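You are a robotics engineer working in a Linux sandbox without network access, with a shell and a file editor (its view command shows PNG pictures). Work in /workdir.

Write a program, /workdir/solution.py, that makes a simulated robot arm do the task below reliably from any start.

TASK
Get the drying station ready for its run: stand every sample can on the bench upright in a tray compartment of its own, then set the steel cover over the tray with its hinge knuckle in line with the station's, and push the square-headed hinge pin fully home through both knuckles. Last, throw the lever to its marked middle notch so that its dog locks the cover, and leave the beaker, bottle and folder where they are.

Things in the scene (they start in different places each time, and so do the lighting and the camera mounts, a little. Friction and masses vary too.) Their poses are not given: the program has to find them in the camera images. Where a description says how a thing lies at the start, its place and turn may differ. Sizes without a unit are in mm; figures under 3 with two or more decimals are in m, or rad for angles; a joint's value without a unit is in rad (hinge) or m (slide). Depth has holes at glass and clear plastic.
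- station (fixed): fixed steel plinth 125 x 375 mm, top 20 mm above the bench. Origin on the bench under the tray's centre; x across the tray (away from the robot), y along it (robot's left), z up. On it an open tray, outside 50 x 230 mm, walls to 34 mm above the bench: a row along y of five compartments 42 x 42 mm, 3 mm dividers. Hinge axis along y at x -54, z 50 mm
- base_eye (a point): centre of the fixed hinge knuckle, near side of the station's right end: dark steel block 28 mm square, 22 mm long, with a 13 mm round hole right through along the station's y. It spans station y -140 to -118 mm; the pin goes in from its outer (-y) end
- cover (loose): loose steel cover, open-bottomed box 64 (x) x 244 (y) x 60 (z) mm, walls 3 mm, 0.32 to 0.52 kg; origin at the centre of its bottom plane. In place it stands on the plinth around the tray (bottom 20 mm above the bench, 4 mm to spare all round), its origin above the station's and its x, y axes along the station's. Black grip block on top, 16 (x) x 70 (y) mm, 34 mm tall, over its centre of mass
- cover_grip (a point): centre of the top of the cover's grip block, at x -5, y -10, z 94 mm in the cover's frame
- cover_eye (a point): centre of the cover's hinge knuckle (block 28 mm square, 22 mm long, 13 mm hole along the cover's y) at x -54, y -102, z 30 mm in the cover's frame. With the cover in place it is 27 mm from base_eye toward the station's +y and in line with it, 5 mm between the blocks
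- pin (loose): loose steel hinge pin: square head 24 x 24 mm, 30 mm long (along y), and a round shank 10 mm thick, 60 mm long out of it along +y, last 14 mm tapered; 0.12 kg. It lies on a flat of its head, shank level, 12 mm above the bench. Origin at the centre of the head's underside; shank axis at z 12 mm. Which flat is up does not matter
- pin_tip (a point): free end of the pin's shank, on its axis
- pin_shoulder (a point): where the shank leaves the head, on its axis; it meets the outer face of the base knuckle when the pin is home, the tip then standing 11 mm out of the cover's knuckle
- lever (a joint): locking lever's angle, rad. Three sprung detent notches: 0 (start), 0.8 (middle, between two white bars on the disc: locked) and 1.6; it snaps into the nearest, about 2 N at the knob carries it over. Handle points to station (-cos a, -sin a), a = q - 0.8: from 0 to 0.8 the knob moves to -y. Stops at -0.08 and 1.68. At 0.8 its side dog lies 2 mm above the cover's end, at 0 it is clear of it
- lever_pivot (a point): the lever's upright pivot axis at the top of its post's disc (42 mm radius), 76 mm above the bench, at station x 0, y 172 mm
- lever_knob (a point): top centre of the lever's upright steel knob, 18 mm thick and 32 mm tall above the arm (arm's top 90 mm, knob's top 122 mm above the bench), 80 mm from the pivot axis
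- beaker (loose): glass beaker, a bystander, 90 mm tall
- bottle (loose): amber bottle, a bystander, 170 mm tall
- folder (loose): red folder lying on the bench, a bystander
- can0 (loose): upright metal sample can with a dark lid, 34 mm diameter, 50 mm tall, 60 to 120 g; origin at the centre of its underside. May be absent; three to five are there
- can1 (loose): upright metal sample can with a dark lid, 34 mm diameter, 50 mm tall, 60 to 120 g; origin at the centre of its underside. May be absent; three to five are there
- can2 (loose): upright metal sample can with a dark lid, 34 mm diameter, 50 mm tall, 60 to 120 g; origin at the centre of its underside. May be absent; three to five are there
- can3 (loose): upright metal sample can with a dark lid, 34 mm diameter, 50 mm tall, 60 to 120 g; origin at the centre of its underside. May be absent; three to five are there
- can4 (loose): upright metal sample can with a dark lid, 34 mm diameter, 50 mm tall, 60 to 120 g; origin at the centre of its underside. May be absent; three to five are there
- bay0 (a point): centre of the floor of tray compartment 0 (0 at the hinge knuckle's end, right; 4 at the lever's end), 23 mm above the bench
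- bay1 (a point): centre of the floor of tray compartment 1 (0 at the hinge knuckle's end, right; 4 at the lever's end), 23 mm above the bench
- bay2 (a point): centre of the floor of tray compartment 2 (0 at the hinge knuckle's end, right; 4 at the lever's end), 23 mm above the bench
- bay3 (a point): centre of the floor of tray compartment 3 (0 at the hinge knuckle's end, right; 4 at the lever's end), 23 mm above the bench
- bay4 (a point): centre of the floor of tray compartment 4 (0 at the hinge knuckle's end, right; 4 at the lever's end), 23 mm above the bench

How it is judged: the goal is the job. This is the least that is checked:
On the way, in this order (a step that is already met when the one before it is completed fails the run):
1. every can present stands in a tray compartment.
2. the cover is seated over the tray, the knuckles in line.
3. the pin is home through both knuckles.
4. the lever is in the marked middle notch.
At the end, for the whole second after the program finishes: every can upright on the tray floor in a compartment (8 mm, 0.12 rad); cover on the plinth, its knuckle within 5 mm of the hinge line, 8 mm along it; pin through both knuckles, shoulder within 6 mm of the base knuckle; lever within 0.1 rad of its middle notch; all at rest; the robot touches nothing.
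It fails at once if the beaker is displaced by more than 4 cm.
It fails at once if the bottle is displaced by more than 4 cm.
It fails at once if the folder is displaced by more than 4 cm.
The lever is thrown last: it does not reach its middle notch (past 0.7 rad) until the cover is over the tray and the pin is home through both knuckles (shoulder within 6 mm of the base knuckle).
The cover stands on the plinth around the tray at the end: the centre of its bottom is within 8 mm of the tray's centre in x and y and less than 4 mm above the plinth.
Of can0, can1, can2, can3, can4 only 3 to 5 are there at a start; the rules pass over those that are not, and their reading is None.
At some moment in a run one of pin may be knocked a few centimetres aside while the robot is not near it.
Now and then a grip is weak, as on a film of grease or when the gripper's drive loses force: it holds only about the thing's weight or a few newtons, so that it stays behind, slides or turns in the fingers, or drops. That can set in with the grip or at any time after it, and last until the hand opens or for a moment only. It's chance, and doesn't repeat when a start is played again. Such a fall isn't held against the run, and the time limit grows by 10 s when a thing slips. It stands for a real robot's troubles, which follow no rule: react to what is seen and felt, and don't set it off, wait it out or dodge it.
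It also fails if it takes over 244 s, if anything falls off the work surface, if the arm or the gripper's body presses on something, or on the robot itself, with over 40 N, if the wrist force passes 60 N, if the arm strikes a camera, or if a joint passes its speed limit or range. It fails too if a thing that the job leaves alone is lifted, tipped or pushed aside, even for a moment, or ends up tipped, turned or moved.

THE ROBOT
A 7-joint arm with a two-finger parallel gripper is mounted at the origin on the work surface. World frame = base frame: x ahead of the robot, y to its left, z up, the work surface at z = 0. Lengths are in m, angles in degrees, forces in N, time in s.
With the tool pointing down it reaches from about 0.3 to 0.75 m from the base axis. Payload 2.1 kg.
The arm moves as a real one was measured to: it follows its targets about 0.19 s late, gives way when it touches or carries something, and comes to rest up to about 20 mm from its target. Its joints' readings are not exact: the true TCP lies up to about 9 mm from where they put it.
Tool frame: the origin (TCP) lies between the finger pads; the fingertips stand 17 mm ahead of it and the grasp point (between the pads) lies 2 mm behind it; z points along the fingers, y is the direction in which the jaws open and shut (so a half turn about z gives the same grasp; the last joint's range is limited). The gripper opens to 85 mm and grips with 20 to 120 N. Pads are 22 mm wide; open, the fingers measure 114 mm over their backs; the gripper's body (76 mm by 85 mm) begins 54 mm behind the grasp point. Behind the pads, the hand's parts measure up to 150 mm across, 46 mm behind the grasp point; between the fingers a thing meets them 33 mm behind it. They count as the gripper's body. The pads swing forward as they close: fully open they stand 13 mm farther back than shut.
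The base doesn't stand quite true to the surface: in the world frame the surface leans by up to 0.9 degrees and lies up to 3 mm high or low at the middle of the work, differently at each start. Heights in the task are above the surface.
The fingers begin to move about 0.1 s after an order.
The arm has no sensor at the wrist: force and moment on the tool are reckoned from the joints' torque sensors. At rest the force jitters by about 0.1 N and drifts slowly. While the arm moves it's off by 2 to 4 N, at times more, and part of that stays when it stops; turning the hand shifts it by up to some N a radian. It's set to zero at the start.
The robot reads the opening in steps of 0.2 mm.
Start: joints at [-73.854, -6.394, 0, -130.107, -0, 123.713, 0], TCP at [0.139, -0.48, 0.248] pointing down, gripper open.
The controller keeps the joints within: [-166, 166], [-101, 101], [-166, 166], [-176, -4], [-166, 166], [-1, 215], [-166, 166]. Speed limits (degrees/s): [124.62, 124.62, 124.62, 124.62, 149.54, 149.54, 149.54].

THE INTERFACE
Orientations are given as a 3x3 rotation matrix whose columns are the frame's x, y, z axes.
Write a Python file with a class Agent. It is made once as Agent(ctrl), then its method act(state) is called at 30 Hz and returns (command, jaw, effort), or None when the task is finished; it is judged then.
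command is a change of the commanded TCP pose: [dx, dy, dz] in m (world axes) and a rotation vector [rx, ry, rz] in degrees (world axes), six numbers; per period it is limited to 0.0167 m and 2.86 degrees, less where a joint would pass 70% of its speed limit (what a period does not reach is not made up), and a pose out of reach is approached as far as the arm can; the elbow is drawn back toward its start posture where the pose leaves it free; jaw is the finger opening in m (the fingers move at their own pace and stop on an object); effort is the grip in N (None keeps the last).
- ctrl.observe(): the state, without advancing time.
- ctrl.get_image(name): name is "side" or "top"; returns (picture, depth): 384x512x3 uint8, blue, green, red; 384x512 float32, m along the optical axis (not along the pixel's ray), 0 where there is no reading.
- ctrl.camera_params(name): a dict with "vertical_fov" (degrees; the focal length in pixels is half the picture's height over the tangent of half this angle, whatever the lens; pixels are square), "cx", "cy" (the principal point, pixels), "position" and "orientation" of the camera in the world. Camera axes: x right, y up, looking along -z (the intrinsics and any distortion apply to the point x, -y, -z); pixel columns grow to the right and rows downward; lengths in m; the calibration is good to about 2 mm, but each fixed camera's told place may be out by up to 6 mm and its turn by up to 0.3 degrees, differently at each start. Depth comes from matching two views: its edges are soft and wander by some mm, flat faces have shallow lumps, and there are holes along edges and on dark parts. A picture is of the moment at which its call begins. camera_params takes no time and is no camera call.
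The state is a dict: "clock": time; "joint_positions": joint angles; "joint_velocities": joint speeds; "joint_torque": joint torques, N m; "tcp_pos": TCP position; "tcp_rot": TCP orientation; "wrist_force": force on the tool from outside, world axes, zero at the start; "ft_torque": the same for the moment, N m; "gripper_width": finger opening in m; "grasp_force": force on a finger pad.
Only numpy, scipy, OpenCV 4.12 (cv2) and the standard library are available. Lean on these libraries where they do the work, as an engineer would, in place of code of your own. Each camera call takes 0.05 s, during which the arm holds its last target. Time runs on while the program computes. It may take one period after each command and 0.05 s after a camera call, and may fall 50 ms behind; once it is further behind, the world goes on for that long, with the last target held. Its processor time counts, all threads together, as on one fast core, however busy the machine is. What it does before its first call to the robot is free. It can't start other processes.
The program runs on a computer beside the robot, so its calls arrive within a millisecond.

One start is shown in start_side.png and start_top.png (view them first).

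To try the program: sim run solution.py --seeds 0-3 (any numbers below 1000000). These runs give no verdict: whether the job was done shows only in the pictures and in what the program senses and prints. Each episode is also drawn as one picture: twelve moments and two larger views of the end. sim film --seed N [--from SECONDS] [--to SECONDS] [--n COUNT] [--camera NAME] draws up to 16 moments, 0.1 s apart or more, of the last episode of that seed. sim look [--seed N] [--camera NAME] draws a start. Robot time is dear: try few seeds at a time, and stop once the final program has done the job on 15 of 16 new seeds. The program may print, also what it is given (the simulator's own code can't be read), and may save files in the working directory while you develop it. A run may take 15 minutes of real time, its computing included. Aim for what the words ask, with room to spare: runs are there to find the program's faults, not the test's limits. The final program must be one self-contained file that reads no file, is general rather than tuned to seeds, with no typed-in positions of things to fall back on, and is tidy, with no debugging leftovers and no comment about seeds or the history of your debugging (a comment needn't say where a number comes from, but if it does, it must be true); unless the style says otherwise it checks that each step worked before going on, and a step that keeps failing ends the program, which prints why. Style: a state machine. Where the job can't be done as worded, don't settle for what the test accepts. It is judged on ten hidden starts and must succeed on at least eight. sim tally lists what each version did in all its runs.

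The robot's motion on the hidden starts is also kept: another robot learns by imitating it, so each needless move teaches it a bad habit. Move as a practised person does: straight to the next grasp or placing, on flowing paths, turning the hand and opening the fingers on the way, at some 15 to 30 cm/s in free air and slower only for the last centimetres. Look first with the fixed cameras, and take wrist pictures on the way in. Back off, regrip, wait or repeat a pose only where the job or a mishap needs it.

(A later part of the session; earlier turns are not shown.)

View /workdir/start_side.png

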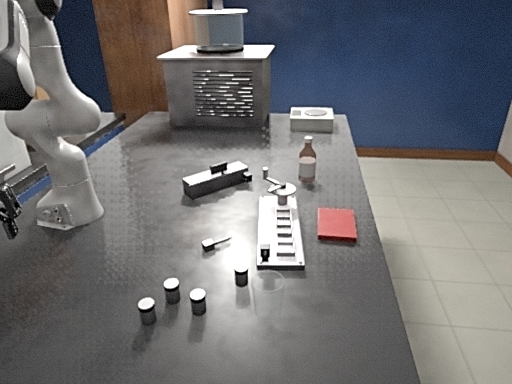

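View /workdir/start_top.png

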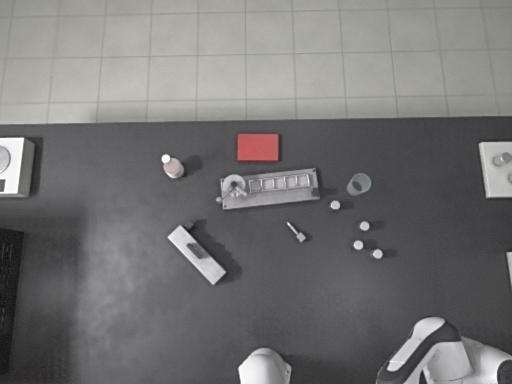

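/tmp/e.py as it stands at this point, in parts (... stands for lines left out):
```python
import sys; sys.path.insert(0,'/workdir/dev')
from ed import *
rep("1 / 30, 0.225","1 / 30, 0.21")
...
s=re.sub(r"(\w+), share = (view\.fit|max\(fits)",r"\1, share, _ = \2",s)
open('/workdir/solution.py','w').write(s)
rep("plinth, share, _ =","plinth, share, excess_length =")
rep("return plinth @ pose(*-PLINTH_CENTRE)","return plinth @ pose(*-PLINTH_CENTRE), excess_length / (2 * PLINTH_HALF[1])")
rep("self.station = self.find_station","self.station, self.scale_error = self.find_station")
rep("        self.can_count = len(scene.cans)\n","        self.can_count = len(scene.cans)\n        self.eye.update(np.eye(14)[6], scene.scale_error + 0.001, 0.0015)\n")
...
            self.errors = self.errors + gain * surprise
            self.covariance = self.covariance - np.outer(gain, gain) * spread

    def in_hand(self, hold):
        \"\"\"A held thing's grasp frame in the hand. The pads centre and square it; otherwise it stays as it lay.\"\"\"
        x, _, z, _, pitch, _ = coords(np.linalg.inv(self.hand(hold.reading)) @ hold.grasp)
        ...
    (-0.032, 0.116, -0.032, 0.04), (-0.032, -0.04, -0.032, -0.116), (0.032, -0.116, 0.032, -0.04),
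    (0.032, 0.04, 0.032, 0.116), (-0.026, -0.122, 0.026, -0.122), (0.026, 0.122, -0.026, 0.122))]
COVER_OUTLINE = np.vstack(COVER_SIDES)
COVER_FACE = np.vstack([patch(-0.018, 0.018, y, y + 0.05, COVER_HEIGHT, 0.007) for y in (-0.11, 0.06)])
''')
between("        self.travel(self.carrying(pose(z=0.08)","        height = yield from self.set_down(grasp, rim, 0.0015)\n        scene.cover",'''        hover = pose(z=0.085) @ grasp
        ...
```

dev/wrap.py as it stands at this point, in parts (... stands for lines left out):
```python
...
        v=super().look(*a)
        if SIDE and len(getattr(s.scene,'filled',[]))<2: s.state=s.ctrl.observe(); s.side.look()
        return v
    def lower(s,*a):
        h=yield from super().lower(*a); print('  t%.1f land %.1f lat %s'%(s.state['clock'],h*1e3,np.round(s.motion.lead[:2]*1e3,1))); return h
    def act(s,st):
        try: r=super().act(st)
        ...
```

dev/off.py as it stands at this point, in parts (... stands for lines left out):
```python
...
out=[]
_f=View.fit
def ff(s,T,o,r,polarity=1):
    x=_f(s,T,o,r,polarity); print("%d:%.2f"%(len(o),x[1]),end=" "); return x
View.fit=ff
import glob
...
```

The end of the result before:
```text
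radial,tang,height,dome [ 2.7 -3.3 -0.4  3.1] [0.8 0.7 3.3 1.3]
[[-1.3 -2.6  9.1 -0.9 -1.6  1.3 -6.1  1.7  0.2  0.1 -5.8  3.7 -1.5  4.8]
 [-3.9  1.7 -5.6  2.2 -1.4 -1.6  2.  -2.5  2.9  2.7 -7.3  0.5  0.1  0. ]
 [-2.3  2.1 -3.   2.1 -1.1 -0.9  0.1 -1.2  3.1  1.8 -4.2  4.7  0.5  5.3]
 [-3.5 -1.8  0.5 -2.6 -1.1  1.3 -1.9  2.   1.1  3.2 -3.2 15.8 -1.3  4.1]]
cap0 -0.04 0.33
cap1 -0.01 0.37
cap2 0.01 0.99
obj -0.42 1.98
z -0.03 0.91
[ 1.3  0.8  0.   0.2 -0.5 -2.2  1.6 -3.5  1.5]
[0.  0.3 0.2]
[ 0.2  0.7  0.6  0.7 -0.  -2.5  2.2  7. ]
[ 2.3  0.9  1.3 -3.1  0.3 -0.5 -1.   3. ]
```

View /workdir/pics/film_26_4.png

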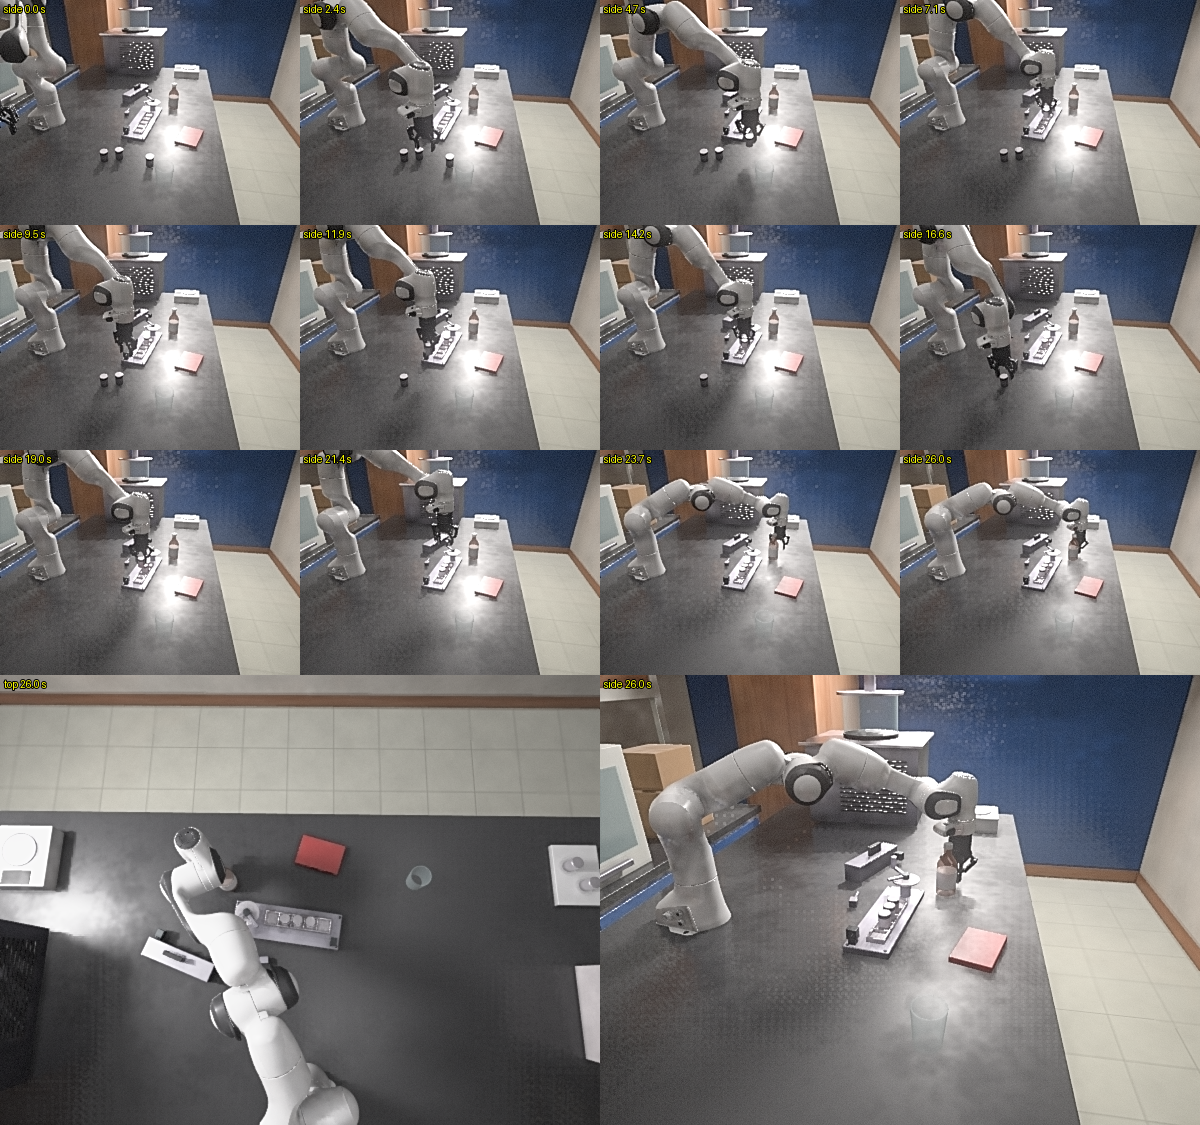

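```bash
cd /workdir; cat > /tmp/e.py <<'E'
import sys; sys.path.insert(0,'/workdir/dev')
from ed import *
rep("CAP_BEHIND_TCP, CAP_RADIUS, CAP_DOME = 0.332, 0.0325, 0.006","CAP_RADIUS, CAP_DOME = 0.0325, 0.009\nCAP_OUTWARD, CAP_SIDEWAYS, CAP_BEHIND_TCP = 0.0027, -0.0045, 0.332")
rep('''        """Take in where the top camera sees the dark cap on the tool's axis."""
        def expected():
            return self.hand(reading) @ pose(z=-CAP_BEHIND_TCP) @ DOWN
''','''        """Take in where the top camera sees the dark cap on the wrist, above the last joint."""
        outward = (reading.origins[6] - reading.origins[5]) / LINKS[6][0]
        off_axis = pose(*(CAP_OUTWARD * outward + CAP_SIDEWAYS * np.cross(outward, reading.axes[6])))

        def expected():
            return off_axis @ self.hand(reading) @ pose(z=-CAP_BEHIND_TCP) @ DOWN
''')
between("    def loose(self","    @staticmethod\n    def support",'''    def pin_home(self):
        return self.station @ pose(HINGE_X, KNUCKLE_FACE - PIN_SHOULDER, HINGE_Z - PIN_AXIS)

    def seat(self):
        return self.station @ pose(z=PLINTH_TOP)

    def loose(self, view):
        """Mask of the pixels that may show a can, the cover or the pin, and their height over what is below."""
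        p = view.points
        s = cv2.transform(p, np.linalg.inv(self.station)[:3])
        shade = (p[..., 2] > 0.18).astype(np.uint8)
        for vessel in self.vessels:
            hull = view.camera.project(np.vstack([disc(vessel.centre, vessel.radius - 0.006, z) for z in (0, vessel.height)]))
            cv2.fillConvexPoly(shade, cv2.convexHull(hull.round().astype(np.int32)), 1)
        mask = work_area(p) & ~morph(shade, cv2.MORPH_DILATE, 7)
        mask &= ~near(s, (0, PIVOT_Y), 0.052) & ~(within(s, -0.075, 0, 0.118, 0.25) & (p[..., 2] > 0.03))
        mask &= ~within(s, HINGE_X - 0.021, HINGE_X + 0.021, KNUCKLE_FACE - 0.007, KNUCKLE_FACE + 0.03)
        if self.folder:
            box, width, length = self.folder
            f = cv2.transform(p, np.linalg.inv(box)[:3])
            mask &= ~((abs(f[..., :2]) < [width / 2 + 0.012, length / 2 + 0.012]).all(axis=-1) & (p[..., 2] < 0.03))
        return mask, p[..., 2] - self.support(s, margin=0.007)

''')
between("    def find_cans(","    def find_pin(",'''    def find_cans(self, view, mask, rise):
        """The cans that do not stand in the tray."""
        p, cans = view.points, []
        mask = self.without_cover(view, mask)
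        for index in self.filled:
            mask = mask & ~near(p, self.bay(index)[:3, 3], 0.026)
        height = cv2.blur(np.where(mask, np.nan_to_num(rise), 0).astype(np.float32), (3, 3))
        for peak, level in peaks(p, height, 0.027, 0.09):
            top = p[mask & near(p, peak, 0.036) & (rise > 0.75 * level)]
            if len(top) < 25:
                continue
            centre, z = np.median(top, axis=0), np.percentile(top[:, 2], 70)
            if any(near(centre, can.pose[:3, 3], 0.032) for can in cans):
                continue
            floor = float(self.support(local(self.station, centre)))
            if z - floor > 0.04:
                base = pose(*centre[:2], floor if abs(z - floor - CAN_HEIGHT) < 0.006 else z - CAN_HEIGHT)
                fitted, share, _ = view.fit(base, CAN_OUTLINE, (0.009, 0.005, 0.003))
                if share > 0.6 or floor > 0:
                    cans.append(Can(pose(*(fitted if share > 0.6 else base)[:3, 3]), False))
            elif len(top) > 45:
                cans.append(Can(self.lying_can(view, pose(*centre[:2], floor)), True))
        return cans

    @staticmethod
    def lying_can(view, guess):
        """Pose under the middle of a lying can, x toward its lid. Its shine runs along it and ends at the dark lid."""
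        grid = np.dstack([*np.meshgrid(*[np.linspace(-0.012, 0.012, 13)] * 2), np.full((13, 13), 0.03)])
        gy, gx = np.gradient(view.sample(view.grey, transform(guess, grid)))
        T = guess @ pose(yaw=0.5 * np.arctan2(2 * np.sum(gx * gy), np.sum(gx ** 2 - gy ** 2)) + np.pi / 2)
        ends = [view.sample(view.grey, transform(T, patch(x - 0.003, x + 0.003, -0.008, 0.008, 0.032, 0.002))).mean()
                for x in (0.021, -0.021)]
        return T if ends[0] < ends[1] else T @ pose(yaw=np.pi)

''')
rep("def peaks(points, height, least, most):","def peaks(points, height, least, most):")
rep("summits = (height > least) &","summits = (height > least) & (height < most) &")
rep("    return found[:most]","    return found")
rep("for head, height in peaks(p, cv2.blur(rise, (5, 5)), 0.012, 6):","for head, _ in peaks(p, cv2.blur(rise, (5, 5)), 0.012, 0.03)[:8]:")
rep("if height > 0.034 or not abs(","if not abs(")
rep("    def bay_state(",'''    def find_pin_on_hinge(self, view):
        """How far the pin stands out of the hinge, or None if it is not there."""
        out = np.arange(0, 0.06, 0.002)
        end = transform(self.pin_home(), np.c_[0 * out, -out - 0.012, 0 * out + HEAD_WIDTH])
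        there = abs(view.surface(end)[:, 2] - end[:, 2] + 0.004) < 0.012
        there |= np.isnan(view.surface(end)[:, 2]) & (np.cumsum(there[::-1])[::-1] > 0)
        if there.any():
            fit = view.fit(self.pin_home() @ pose(y=-out[there].max()), HEAD_OUTLINE, (0.009, 0.005, 0.003))
            if fit.share > 0.4:
                return -local(self.pin_home(), fit.pose[:3, 3])[1]
        return 0.0 if abs(view.excess(transform(self.pin_home(), patch(-0.004, 0.004, -0.006, 0.01, HEAD_WIDTH, 0.003)))) < 0.008 and not there[3:].any() else None

    def track(self, view):
        """Follow the cans and the pin where the arm does not hide them."""
        for i, can in enumerate(self.cans):
            if not can.lying and not view.hidden(transform(can.pose, disc((0, 0), 0.03, CAN_HEIGHT))):
                fitted, share, _ = view.fit(can.pose, CAN_OUTLINE, (0.008, 0.004))
                if share > 0.75:
                    self.cans[i] = Can(pose(*fitted[:3, 3]), False)
        if self.pin is not None:
            if view.hidden(transform(self.pin, patch(-0.018, 0.018, -0.022, 0.07, PIN_AXIS))):
                return
            fitted, share, _ = view.fit(self.pin, PIN_OUTLINE, (0.005, 0.003))
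            if share > 0.7:
                self.pin = fitted
                return
        self.pin = self.find_pin(view, *self.loose(view))

    def bay_state(''')
between("    def cover_seated(","    def obstacles(",'''    def cover_state(self, view):
        """'seated', 'wrong' or 'hidden', by the height of the cover's two ends."""
        ends = [transform(self.seat(), end) for end in COVER_ENDS]
        rises = [view.excess(end) for end in ends if not view.hidden(end)]
        if any(abs(rise) > 0.006 for rise in rises):
            return "wrong"
        return "seated" if len(rises) == 2 else "hidden"

    def cover_on_station(self):
        rim = local(self.station, transform(self.cover, COVER_OUTLINE[:, :3]))
        return self.cover[2, 3] > 0.008 or bool(self.support(rim).any())

    def notch(self, side_view):
        """The notch that the lever is in, by where the side camera sees its knob."""
        p = side_view.points
        s = local(self.station, p[(p[..., 2] > 0.096) & (p[..., 2] < 0.126)])
        counts = {q: near(s, knob_position(q), 0.022).sum() for q in (0.0, LOCKED, 2 * LOCKED)}
        best = max(counts, key=counts.get)
        return best if counts[best] > 5 else None

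''')
rep("COVER_FACE = np.vstack([patch(-0.018, 0.018, y, y + 0.05, COVER_HEIGHT, 0.007) for y in (-0.11, 0.06)])","COVER_ENDS = [patch(-0.016, 0.016, y, y + 0.04, COVER_HEIGHT, 0.007) for y in (-0.105, 0.055)]")
rep("across_time = max(np.linalg.norm(across[:3]) / SPEED,","length = np.hypot(np.linalg.norm(across[:3]), max(start[2] - height, 0))\n        across_time = max(length / SPEED,")
between("    def approach(","    def grip(",'''    def approach(self, grasp, opening, check=None):
        """Go to a grasp, opening the fingers on the way. `check` is given a top view taken before the descent."""
        drop_time = self.travel(grasp, opening=opening)
        yield from self.follow(early=max(self.motion.remaining() - 0.45, drop_time))
        self.jaw = opening
        if check:
            yield from self.follow(early=drop_time + 0.1)
            check(self.look())
        yield from self.settle(0.003, 0.6)

''')
rep('''                raise Mishap("the hand came down on something")
''','''                raise Mishap("the hand came down on something")
            if np.linalg.norm(self.jolt()) > 25:
                self.motion.relax(-self.jolt() / np.linalg.norm(self.jolt()))
                raise Mishap("the hand ran into something")
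''')
rep('''            name, self.held = self.held.name, None
            self.motion.brake()
''','''            name, self.held = self.held.name, None
''')
rep('''        self.goal, self.moves = now, []
        self.moves.append((self.time - 0.2, 0.4, 2 * (soon - now)))
        self.goal = soon
''','''        self.goal, self.moves = soon, [(self.time - 0.15, 0.3, 2 * (soon - now))]
        self.trimming = np.eye(6)
''')
rep('''                    state = self.recover if self.motion else self.survey
''','''                    if self.motion:
                        self.motion.brake()
                    state = self.survey if not self.motion else self.put_back if self.held else self.recover
''')
between("    def lower(","    # ------------------------------------------------------------ states",'''    def lower(self, floor, gate=np.inf):
        """Creep down until the load lands; above `gate`, only while it is well in line. Returns its height over `floor`."""
        patience, speed = self.state["clock"] + 2.0, 0.0
        while self.held_pose()[2, 3] > floor - 0.008:
            astray = np.linalg.norm(self.motion.lead * [1, 1, 0, 0, 0, 0.1 * (self.held.name == "cover")]) > 0.0015
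            slow = astray and self.held_pose()[2, 3] > gate and self.state["clock"] < patience
            speed += 0.4 * ((0.006 if slow else 0.032) - speed)
            self.motion.advance(-speed * PERIOD * UP)
            yield from self.tick()
            if self.jolt()[2] > 5 or self.motion.error[2] < -0.008 and not self.motion.moves:
                break
        self.motion.relax(UP)
        return self.held_pose()[2, 3] - floor

    def set_down(self, grasp, rim):
        """Lower the load into a nest whose rim is `rim` over its floor, trying aside while it lands on the rim."""
        for offset in [(0, 0), (0.0045, 0), (-0.0045, 0), (0, -0.0045), (0, 0.0045)]:
            if any(offset):
                self.motion.add(np.r_[0.005 * UP, 0, 0, 0], 0.25)
                yield from self.follow()
                self.shift(self.carrying(pose(*(self.scene.station[:3, :3] @ [*offset, rim + 0.005])) @ grasp), 0.35)
                yield from self.settle(0.0015)
            height = yield from self.lower(grasp[2, 3], gate=grasp[2, 3] + rim + 0.002)
            if abs(height - rim) > 0.0035:
                break
        if abs(height) < 0.004:
            self.eye.sight_held(self.held, self.reading, grasp[:3, 3], UP, -height, 0.001)
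        return height

    def lay_down(self, grasp, **passage):
        """Carry the load to a place on the bench and let go of it. It may hang lower than it was taken."""
        self.travel(self.carrying(pose(z=0.03) @ grasp), **passage)
        yield from self.follow(early=0.1)
        yield from self.lower(grasp[2, 3])
        yield from self.release(0.022)

    def push_along_hinge(self, distance_left, free_until):
        """Push until the pin stops or `distance_left()` is used up; from `free_until` on, the hinge guides the hand."""
        axis = self.scene.station[:3, 1]
        calm, speed = np.median(self.forces, axis=0), 0.0
        while (left := distance_left()) > -0.006:
            guided = left < free_until
            self.motion.trimming = np.diag([0.0, 0, 0, 1, 1, 1]) if guided else np.eye(6)
            speed += 0.3 * ((0.045 if 0.012 < left < PIN_LENGTH - 0.012 else 0.025) - speed)
            self.motion.advance(speed * PERIOD * axis)
            yield from self.tick()
            resistance = axis @ (calm - np.mean(list(self.forces)[-2:], axis=0))
            if resistance > (20 if guided and left > 0.003 else 10) or axis @ self.motion.error[:3] > 0.02:
                break
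        self.motion.relax(axis)
        self.motion.trimming = np.eye(6)
        return distance_left()

''')
rep("    def remaining(self):",'''    def advance(self, shift):
        self.goal = self.goal + np.r_[shift, 0, 0, 0]

    def remaining(self):''')
between("    def survey(self):",None,'''    def survey(self):
        """Find everything before the arm moves."""
        yield np.zeros(6), self.jaw, self.effort
        self.top, self.side = Camera(self.ctrl, "top"), Camera(self.ctrl, "side")
        view = self.top.look(3)
        self.to_scene = self.top.level(view)
        self.side.level(self.side.look())
        self.sense()
        self.scene = scene = Scene(view)
        scene.find_loose(view)
        if scene.cover is None or scene.pin is None or not 3 <= len(scene.cans) <= 5:
            raise Mishap("the cover, the pin or some cans are not to be seen")
        self.can_count = len(scene.cans)
        self.eye.sight_scale(scene.scale_error)
        self.start_pose, self.cover_start = self.hand, scene.cover
        self.motion = Motion(self.reading, self.hand, self.state["clock"])
        return self.pick_can

    def pick_can(self):
        scene, opening = self.scene, 2 * CAN_RADIUS + 0.022
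        upright = [can for can in scene.cans if not can.lying]
        if not upright:
            return self.stand_can_up
        square, choices = coords(scene.station)[3] - np.pi / 2, []
        for can in upright:
            spot = can.pose[:3, 3] + CAN_GRASP * UP
            obstacles = scene.obstacles(can.pose)
            obstacles = obstacles[near(obstacles, spot, 0.16)]
            for turn in np.radians(np.arange(-45, 125, 15)):
                tight = max(0.012 - clearance(obstacles, np.r_[spot, square + turn], opening), 0)
                cost = 100 * tight + 0.3 * abs(turn) + 0.3 * np.linalg.norm(spot - self.hand[:3, 3]) - 10 * spot[2]
                choices.append((cost, can, pose(*spot, square + turn) @ DOWN))
        _, can, grasp = min(choices, key=lambda choice: choice[0])
        yield from self.approach(grasp, opening, None if scene.filled else scene.track)
        yield from self.grip("can", 2 * CAN_RADIUS, grasp, 60, self.check_tray)
        scene.cans = [other for other in scene.cans if not near(other.pose[:3, 3], can.pose[:3, 3], 0.02)]
        return self.place_can

    def place_can(self):
        """The compartments are filled from far to near, so that no can is carried over another."""
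        scene, rim = self.scene, TRAY_RIM - TRAY_FLOOR
        free = [i for i in range(5) if i not in scene.filled]
        index = free[min(len(scene.cans), len(free) - 1)]
        grasp = scene.bay(index) @ pose(z=CAN_GRASP, yaw=-np.pi / 2) @ DOWN
        self.travel(self.carrying(pose(z=rim + 0.012) @ grasp))
        yield from self.follow(early=0.12)
        height = yield from self.set_down(grasp, rim)
        if abs(height) < 0.004:
            self.placed.append((index, self.held, self.reading))
        scene.track((yield from self.release()))
        scene.filled.add(index)
        return self.pick_can if scene.cans else self.pick_cover

    def check_tray(self, view):
        """Make sure of the cans in the tray. Where those just put there came to stand calibrates the hand."""
        scene = self.scene
        states = {index: scene.bay_state(view, index) for index in scene.filled}
        if {"empty", "wrong"} & set(states.values()):
            raise Mishap("a can does not stand in its compartment")
        for index, hold, reading in self.placed:
            can, share, _ = view.fit(scene.bay(index), CAN_OUTLINE, (0.007, 0.004, 0.003))
            if states[index] == "can" and share > 0.55:
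                for axis, sigma in zip(scene.station[:3, :2].T, (0.0009, 0.0015)):
                    reckoned = self.eye.hand(reading) @ self.eye.in_hand(hold) @ pose(z=CAN_GRASP)
                    self.eye.sight_held(hold, reading, can[:3, 3], axis, axis @ (can - reckoned)[:3, 3], sigma)
        self.placed = [entry for entry in self.placed if states[entry[0]] == "hidden"]
        scene.track(view)

    def stand_can_up(self):
        """Lay a fallen can on a clear spot, take it again with the hand leaning, and lean the other way."""
        scene = self.scene
        can = scene.cans.pop(0).pose
        obstacles = scene.obstacles()

        def awkwardness(spot):
            room = np.min(np.hypot(*(obstacles[:, :2] - spot[:2]).T) - obstacles[:, 2])
            return 20 * max(0.075 - room, 0) + np.linalg.norm(spot - can[:3, 3])

        x, y, _ = min(patch(0.36, 0.56, -0.36, 0.36, 0, 0.02), key=awkwardness)
        spot = pose(x, y, 0, np.arctan2(y, x) - np.pi / 2)
        lid = 1 if wrap(coords(can)[3] - np.arctan2(can[1, 3], can[0, 3]) + 0.7) ** 2 < (np.pi / 2) ** 2 else -1
        level = pose(z=0.023) @ DOWN
        grasp = can @ pose(yaw=0 if lid > 0 else np.pi) @ level
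        scene.cans.append(Can(can, True))
        yield from self.approach(grasp, 2 * CAN_RADIUS + 0.026)
        yield from self.grip("lying can", 2 * CAN_RADIUS, grasp, 60)
        scene.cans.pop()
        yield from self.lay_down(spot @ level)

        leaning = pose(lid * 0.006, 0, 0.025, 0, lid * np.pi / 4) @ DOWN
        self.shift(spot @ leaning, 1.2)
        yield from self.settle(0.002)
        yield from self.grip("lying can", 2 * CAN_RADIUS, spot @ leaning, 80)
        stood = spot @ pose(z=CAN_HEIGHT / 2, pitch=-lid * np.pi / 2) @ pose(z=-CAN_RADIUS) @ leaning
        self.motion.add(np.r_[0.035 * UP, 0, 0, 0], 0.5)
        self.motion.add(self.change_to(self.carrying(pose(z=0.015) @ stood)), 2.4, 0.3)
        yield from self.settle(0.003)
        yield from self.lower(stood[2, 3])
        yield from self.release(0.026)

        grasp = spot @ pose(z=CAN_GRASP) @ DOWN
        self.shift(grasp, 1.2)
        yield from self.settle(0.002)
        yield from self.grip("can", 2 * CAN_RADIUS, grasp, 60)
        return self.place_can

    def pick_cover(self):
        scene = self.scene
        misplaced = scene.cover_on_station()
        grasp = scene.cover @ COVER_GRASP
        yield from self.approach(grasp, GRIP_WIDTH + 0.032, None if misplaced else self.check_tray)
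        yield from self.grip("cover", GRIP_WIDTH, grasp, 90)
        scene.cover = None
        return self.put_back if misplaced else self.place_cover

    def held_cover(self):
        return self.held_pose() @ np.linalg.inv(COVER_GRASP)

    def sight_cover_sides(self, view):
        """The pads have centred the cover, so its long sides show where the hand truly is."""
        for side in COVER_SIDES[:4]:
            cover = self.held_cover()
            offsets, seen = view.find_edges(cover, side, 0.01)
            inner = transform(cover, side[:, :3] - 0.014 * side[:, 3:])
            offsets = offsets[seen & (abs((view.surface(inner) - inner)[:, 2]) < 0.012)]
            if len(offsets) >= 6 and np.mean(abs(offsets - np.median(offsets)) < 0.0012) > 0.7:
                point, normal = transform(cover, side[:, :3].mean(axis=0)), cover[:3, :3] @ side[0, 3:]
                self.eye.sight_held(self.held, self.reading, point, view.camera.across(point, normal), np.median(offsets), 0.0008)

    def sight_cover_sag(self):
        """Allow for the cover having slid down in the fingers, as the side camera shows."""
        self.state = self.ctrl.observe()
        self.reading = Reading(self.state, self.to_scene)
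        p = local(self.held_cover(), self.side.look().points[::2, ::2])
        sag = p[within(p, -0.018, 0.018, -0.105, -0.06) & (abs(p[..., 2] - 0.05) < 0.025), 2] - COVER_HEIGHT
        if len(sag) > 5 and np.median(sag) < -0.0045:
            self.held = self.held._replace(grasp=pose(z=np.median(sag)) @ self.held.grasp)
        return sag

    def place_cover(self):
        scene, rim = self.scene, TRAY_RIM - PLINTH_TOP
        grasp = scene.seat() @ COVER_GRASP
        self.sight_cover_sides(self.look())
        hover = pose(z=0.085) @ grasp
        drop_time = self.travel(self.carrying(hover))
        yield from self.follow(early=drop_time + 0.45 * (self.motion.remaining() - drop_time))
        scene.track(self.look())
        yield from self.follow(early=drop_time - 0.1)
        self.sight_cover_sag()
        self.motion.add(self.change_to(self.carrying(pose(z=rim + 0.01) @ grasp)), 1.1, max(self.motion.remaining() - 0.25, 0))
        yield from self.follow(early=0.12)
        height = yield from self.set_down(grasp, rim)
        if abs(height) > 0.004:
            self.sight_cover_sag()
            height = (self.held_pose() - grasp)[2, 3]
        if abs(height) > 0.006:
            raise Mishap(f"the cover stopped {height * 1000:.0f} mm over the plinth")
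        scene.cover = scene.seat()
        scene.track((yield from self.release(0.022)))
        return self.pick_pin

    def check_cover(self, view):
        if self.scene.cover_state(view) == "wrong":
            raise Mishap("the cover is not seated")

    def pick_pin(self):
        scene = self.scene
        if scene.pin is None:
            raise Mishap("the pin is no longer where it was")
        grasp = scene.pin @ PIN_GRASP
        yield from self.approach(grasp, HEAD_WIDTH + 0.02)
        yield from self.grip("pin", HEAD_WIDTH, grasp, 80, self.check_cover)
        scene.pin = None
        return self.insert_pin

    def insert_pin(self):
        scene = self.scene
        home, axes = scene.pin_home() @ PIN_GRASP, scene.station[:3, :3]

        def distance_left():
            return axes[:, 1] @ (home - self.held_pose())[:3, 3]

        self.travel(self.carrying(pose(*(axes @ [0, -PIN_LENGTH - 0.011, 0])) @ home))
        yield from self.settle(0.0015)
        for x, z in [(0, 0), (0, 0.004), (0, -0.004), (0.004, 0), (-0.004, 0), (0, 0.009)]:
            if x or z:
                self.motion.add(np.r_[-0.008 * axes[:, 1], 0, 0, 0], 0.3)
                yield from self.follow()
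                self.shift(self.carrying(pose(*(axes @ [x, -left - 0.008, z])) @ home), 0.35)
                yield from self.settle(0.0015)
            left = yield from self.push_along_hinge(distance_left, PIN_LENGTH - 0.004)
            if left < 0.008:
                yield from self.release()
                scene.pin = scene.pin_home()
                return self.throw_lever
        self.motion.add(np.r_[(left - PIN_LENGTH - 0.015) * axes[:, 1], 0, 0, 0], 1.0)
        yield from self.settle(0.003)
        raise Mishap(f"the pin stops {left * 1000:.0f} mm short")

    def nudge_pin(self):
        """Push a pin that stands out of the hinge home with the shut fingers."""
        scene = self.scene
        behind = pose(0, -PIN_SHOULDER - 0.011, 0.018, -np.pi / 2) @ DOWN
        end = scene.pin_home() @ behind
        yield from self.approach(scene.pin @ pose(y=-0.011) @ behind, 0.0)
        yield from self.push_along_hinge(lambda: scene.station[:3, 1] @ (end - self.hand)[:3, 3], PIN_LENGTH)
        self.shift(scene.pin_home() @ pose(y=-0.008) @ end @ np.linalg.inv(end) @ np.eye(4) if False else pose(*(-0.008 * scene.station[:3, 1])) @ self.hand, 0.3)
        yield from self.follow()
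        return self.throw_lever

    def check_hinge(self, view):
        self.check_cover(view)
        out = self.scene.find_pin_on_hinge(view)
        if out is None or out > PIN_TOLERANCE:
            raise Mishap("the pin is not home")

    def throw_lever(self):
        """Push the knob round with the shut fingers until the middle detent takes it."""
        scene = self.scene
        bystanders = np.vstack([disc(*vessel) for vessel in scene.vessels] + [np.zeros((1, 3))])

        def behind_knob(q, yaw, gap):
            heading = np.arctan2(-np.cos(q - LOCKED), np.sin(q - LOCKED))
            reach = KNOB_RADIUS + gap + 0.011 * abs(np.cos(heading - yaw)) + 0.007 * abs(np.sin(heading - yaw))
            x, y, _ = knob_position(q)
            return scene.station @ pose(x - reach * np.cos(heading), y - reach * np.sin(heading), 0.117, yaw) @ DOWN

        def awkwardness(yaw):
            room = min(clearance(bystanders, coords(behind_knob(q, yaw, 0.008) @ DOWN), 0) for q in (0, 0.4, 0.8))
            return 100 * max(0.02 - room, 0) + 0.3 * abs(yaw + np.radians(100))

        yaw = min(np.radians(np.arange(-130, 10, 10)), key=awkwardness)
        yield from self.approach(behind_knob(0, yaw, 0.009), 0.0, self.check_hinge)
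        for i, q in enumerate(np.linspace(0.1, LOCKED - 0.03, 5)):
            self.motion.add(self.change_to(behind_knob(q, yaw, 0)), 0.44, 0.22 * i)
        yield from self.follow()
        yield from self.wait(0.2)
        self.shift(behind_knob(LOCKED - 0.03, yaw, 0.012), 0.3)
        self.motion.add(np.r_[0.07 * UP, 0, 0, 0], 0.6, 0.1)
        yield from self.settle(0.006)
        notch = scene.notch(self.side.look(2))
        if notch is None:
            raise Stop("the lever was pushed, but its knob is not to be seen")
        if notch > LOCKED:
            raise Stop("the lever went past its middle notch")
        if notch < LOCKED:
            raise Mishap("the lever is not in its middle notch")
        return None

    def put_back(self):
        """Set what is held on the bench again, to be taken afresh."""
        hold = self.held
        if hold.name == "cover":
            yield from self.lay_down(self.cover_start @ COVER_GRASP)
        elif hold.name == "pin":
            yield from self.lay_down(hold.grasp)
        else:
            yield from self.release()
        return self.recover

    def recover(self):
        """Draw the arm out of the top camera's way, see how things lie now, and take up the job there."""
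        scene, self.placed = self.scene, []
        x, y, z, yaw, _, _ = self.motion.goal
        self.shift(pose(x, y, max(z, 0.2), yaw) @ DOWN, 0.4 + max(0.2 - z, 0) / 0.25)
        yield from self.follow(early=0.25)
        for lookout in (pose(0.27, np.clip(y, -0.15, 0.15), 0.26, np.clip(yaw, -1.8, 0.5)) @ DOWN, self.start_pose):
            self.travel(lookout)
            yield from self.settle(0.01)
            if (yield from self.look_over()):
                break
        else:
            raise Stop("a can, the cover or the pin is lost or lies so that it cannot be taken")
        if scene.seated and not scene.cans:
            if scene.pin_out is None:
                return self.pick_pin
            return self.nudge_pin if scene.pin_out > PIN_TOLERANCE else self.throw_lever
        return self.pick_can if scene.cans and not scene.cover_on_station() else self.pick_cover

    def look_over(self):
        """Find the loose things once they lie still. Returns whether all of them were found."""
        scene, before = self.scene, None
        for _ in range(12):
            scene.find_loose(self.top.look(2))
            now = np.array(sorted(tuple(can.pose[:2, 3]) for can in scene.cans if can.lying))
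            if not len(now) or before is not None and now.shape == before.shape and np.allclose(now, before, atol=0.003):
                break
            before = now
            yield from self.wait(0.4)
        yield from self.tick()
        return (scene.cover is not None and scene.pin is not None
                and (len(scene.cans) + len(scene.filled) == self.can_count or scene.cover_on_station()))
''')
rep("self.shift(scene.pin_home() @ pose(y=-0.008) @ end @ np.linalg.inv(end) @ np.eye(4) if False else pose(*(-0.008 * scene.station[:3, 1])) @ self.hand, 0.3)","self.motion.add(np.r_[-0.008 * scene.station[:3, 1], 0, 0, 0], 0.3)")
rep("    def find_cover(",'''    def find_loose(self, view):
        mask, rise = self.loose(view)
        self.seated = self.cover_state(view) == "seated"
        self.cover = self.seat() if self.seated else self.find_cover(view, mask)
        if self.cover is not None and not self.cover_on_station():
            self.filled = {i for i in range(5) if self.bay_state(view, i) == "can"}
        self.pin_out = self.find_pin_on_hinge(view) if self.seated else None
        if self.pin_out is not None:
            self.pin = self.pin_home() @ pose(y=-self.pin_out)
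            mask = mask & ~near(view.points, transform(self.pin, [0, 0.01, 0]), 0.04)
        self.cans = self.find_cans(view, mask, rise)
        if self.pin_out is None:
            self.pin = self.find_pin(view, mask, rise)

    def find_cover(''')
rep("        self.cover = self.pin = None\n        self.cans, self.filled = [], set()","        self.cover = self.pin = self.pin_out = None\n        self.cans, self.filled, self.seated = [], set(), False")
rep("    def in_hand(",'''    def sight_scale(self, error):
        self.update(np.eye(len(self.errors))[6], error, 0.0015)

    def in_hand(''')
rep("excess_length / (2 * PLINTH_HALF[1])","(excess_length + 0.0004) / (2 * PLINTH_HALF[1])")
rep("def knob_position(q):",'''# Where the hand takes things, and the loads as boxes for hand_boxes().
CAN_GRASP = 0.037
COVER_GRASP = pose(*COVER_GRIP[:2], 0.083, -np.pi / 2) @ DOWN
PIN_GRASP = pose(0, -0.002, 0.021, -np.pi / 2) @ DOWN
LOAD_BOXES = {"can": (0.017, 0.017, -CAN_GRASP), "lying can": (0.027, 0.017, -0.023),
              "cover": (0.133, 0.06, -0.083), "pin": (0.078, 0.012, -0.021)}


def knob_position(q):''')
rep("MAX_TRIES, TIME_LIMIT = 5, 236","PIN_TOLERANCE = 0.0035\nMAX_TRIES, TIME_LIMIT = 5, 236")
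rep("def travel(self, target, load=None, without=None, opening=None, margin=0.022):","def travel(self, target, opening=0.0):")
between("        boxes = hand_boxes(max(self.jaw","        rise, across =",'''        boxes = hand_boxes(max(self.state["gripper_width"], opening))
        if self.held:
            boxes.append(LOAD_BOXES[self.held.name])
        height = max(travel_height(self.scene.obstacles(), start, end, boxes) + 0.022, end[2])
''')
rep("def lay_down(self, grasp, **passage):","def lay_down(self, grasp):"); rep(", **passage)",")")
rep("self.travel(grasp, opening=opening)","self.travel(grasp, opening)")
between("    def grip(","        end, widths",'''    def grip(self, name, width, grasp, effort, check=None):
        """Close on a thing. `check` is given a top view taken while the fingers start to move."""
        opening, self.jaw, self.effort = self.jaw, 0.0, effort
        yield from self.tick()
        try:
            view = self.look()
            if check:
                check(view)
            yield from self.close_on(name, width)
        except Mishap:
            self.jaw = opening
            yield from self.wait(0.3)
            raise
        self.held = Hold(name, self.state["gripper_width"], grasp, self.reading)

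    def close_on(self, name, width):
''')
rep('''not on the {name}")
        self.held = Hold(name, self.state["gripper_width"], grasp, self.reading)
        return view
''','''not on the {name}")
''')
rep("COVER_OUTLINE, (0.014, 0.007, 0.004))","COVER_OUTLINE, (0.014, 0.007, 0.004, 0.003))")
E
python3 /tmp/e.py; python3 - <<'E'
s=open('/workdir/dev/wrap.py').read()
s=s.replace("def lower(s,*a):","def lower(s,*a,**k):").replace("super().lower(*a)","super().lower(*a,**k)")
s=s.replace("    def act(","""    def push_along_hinge(s,*a):
        h=yield from super().push_along_hinge(*a); print('  t%.1f left %.1f lead %s'%(s.state['clock'],h*1e3,np.round(s.motion.error[:3]*1e3,1))); return h
    def sight_cover_sag(s):
        x=super().sight_cover_sag(); print('  sag',len(x),len(x) and np.round(np.median(x)*1e3,1))
    def check_hinge(s,v):
        print('  out',s.scene.find_pin_on_hinge(v),s.scene.cover_state(v)); super().check_hinge(v)
    def act(""")
open('/workdir/dev/wrap.py','w').write(s)
E
sed -i 's/print("%d:%.2f"%(len(o),x\[1\]),end=" "); //' dev/off.py; OMP_NUM_THREADS=1 python3 dev/off.py | cut -c1-90;  time sim run dev/wrap.py --seeds 4-7
```

```text
0 0.37 [629.9 -19.9  -8.5] [362.9 409.7 166.1] [445.1 189.8  45.2] 5 [array([0.672, 0.335,
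1 0.34 [680.7  59.9   7.8] [382.4 439.4 149.6] [533.5  -9.6 -28.5] 4 [array([0.701, 0.353,
2 0.36 [ 695.8 -117.8   -7. ] [512.  354.9 123. ] [486.5  29.7   8.3] 4 [array([0.708, 0.3
3 0.34 [631.5  -9.1   1.4] [417.5 248.  141. ] [475.1  31.6  -2.6] 4 [array([0.695, 0.291,
4 0.32 [531.8  39.4  -7.5] [397.7 439.6 158.6] [400.9 154.2   3.3] 3 [array([0.672, 0.302,
5 0.37 [644.3   9.7  -4. ] [372.1 424.5 129.7] [440.6  78.1  12.3] 5 [array([0.711, 0.35 ,
6 0.37 [656.8  -2.5  -1.9] [535.5 248.4 151.4] [508.2  14.1 -34. ] 5 [array([0.729, 0.361,
7 0.33 [667.3 -63.   -4.6] [456.  341.1 156.5] [ 492.3 -134.5  -39.5] 4 [array([0.655, 0.2
8 0.36 [611.5 -76.9   4.8] [363.7 282.7 150.7] [455.8  67.6  -5.2] 5 [array([0.691, 0.291,
9 0.41 [664.4   7.7   4.6] [368.5 276.  143. ] [466.1  27.9 -43.3] 4 [array([0.741, 0.332,
10 0.38 [577.8 -50.2  -6.2] [383.9 282.7 142.5] [445.4 119.6  18.4] 5 [array([0.693, 0.352
11 0.35 [590.1 -99.   -8. ] [414.2 384.1 174. ] [ 430.9 -111.7    5.7] 4 [array([0.688, 0.
seed 4: ran (45.14 s, 0.09 s of it while the program computed)
  peaks (forces smoothed over 0.04 s; joint_speed as a share of its limit): {'wrist_N': 11.98, 'joint_speed': 0.39}
  printed:
      t7.4 land -1.4 lat [-0.3 -0.2]
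      t13.5 land -8.0 lat [-1.3  0. ]
      t19.2 land -0.4 lat [-0.2 -0.2]
      sag 25 -0.0
      t29.9 land -1.1 lat [-1.9 -0.1]
      t38.1 left 3.6 lead [ 3.7 20.4  0.5]
      out 0.003268370801078087 seated
    Done at 43.6 s.
    log 358252
seed 5: ran (59.04 s, 0.06 s of it while the program computed)
  peaks (forces smoothed over 0.04 s; joint_speed as a share of its limit): {'wrist_N': 11.47, 'joint_speed': 0.46}
  printed:
      t7.8 land -1.9 lat [ 0.7 -0.2]
      t13.6 land 4.6 lat [-0.9 -0.5]
      t20.2 land -0.8 lat [-0.4  0.1]
      t27.6 land -9.1 lat [-0.7  0.7]
      t34.6 land -1.1 lat [-0.2  0. ]
      sag 21 1.8
      t44.1 land -0.1 lat [-0.3 -0.6]
      t52.1 left 2.1 lead [ 1.5 20.3 -0.1]
      out 0.0 seated
    Done at 57.6 s.
    log 355578
seed 6: ran (56.48 s, 0.06 s of it while the program computed)
  peaks (forces smoothed over 0.04 s; joint_speed as a share of its limit): {'wrist_N': 10.37, 'joint_speed': 0.52}
  printed:
      t6.9 land 0.9 lat [0.1 0. ]
      t13.5 land -0.1 lat [-0.2  0.5]
      t19.6 land -0.7 lat [ 0.1 -0.5]
      t26.3 land -0.3 lat [-0.1 -0.2]
      t31.4 land -1.0 lat [-1.6  0.1]
      sag 24 1.0
      t41.4 land -1.2 lat [-0.3 -0.4]
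      t49.5 left 0.7 lead [ 0.7 18.8 -0.2]
      out 0.0020071102235847595 seated
    Stopped: the lever was pushed, but its knob is not to be seen.
    log 396746
seed 7: ran (53.07 s, 0.05 s of it while the program computed)
  peaks (forces smoothed over 0.04 s; joint_speed as a share of its limit): {'wrist_N': 11.05, 'joint_speed': 0.49}
  printed:
      t6.7 land -1.2 lat [ 0.5 -0.2]
      t13.1 land -8.5 lat [-0.7  0.4]
      t20.9 land -8.2 lat [-0.2  0.7]
      t27.5 land -1.8 lat [-0.1  0.4]
      sag 27 0.3
      t38.1 land -0.7 lat [-0.3 -0.4]
      t46.2 left 1.7 lead [ 1.5 20.6 -0.5]
      out 0.002163095952394834 seated
    Done at 51.7 s.
    log 332686
seed 4 drawn, picture: /workdir/pics/film_30_4.png
seed 5 drawn, picture: /workdir/pics/film_30_5.png
seed 6 drawn, picture: /workdir/pics/film_30_6.png
seed 7 drawn, picture: /workdir/pics/film_30_7.png
4 run

real	3m30.165s
user	0m0.065s
sys	0m0.017s
```

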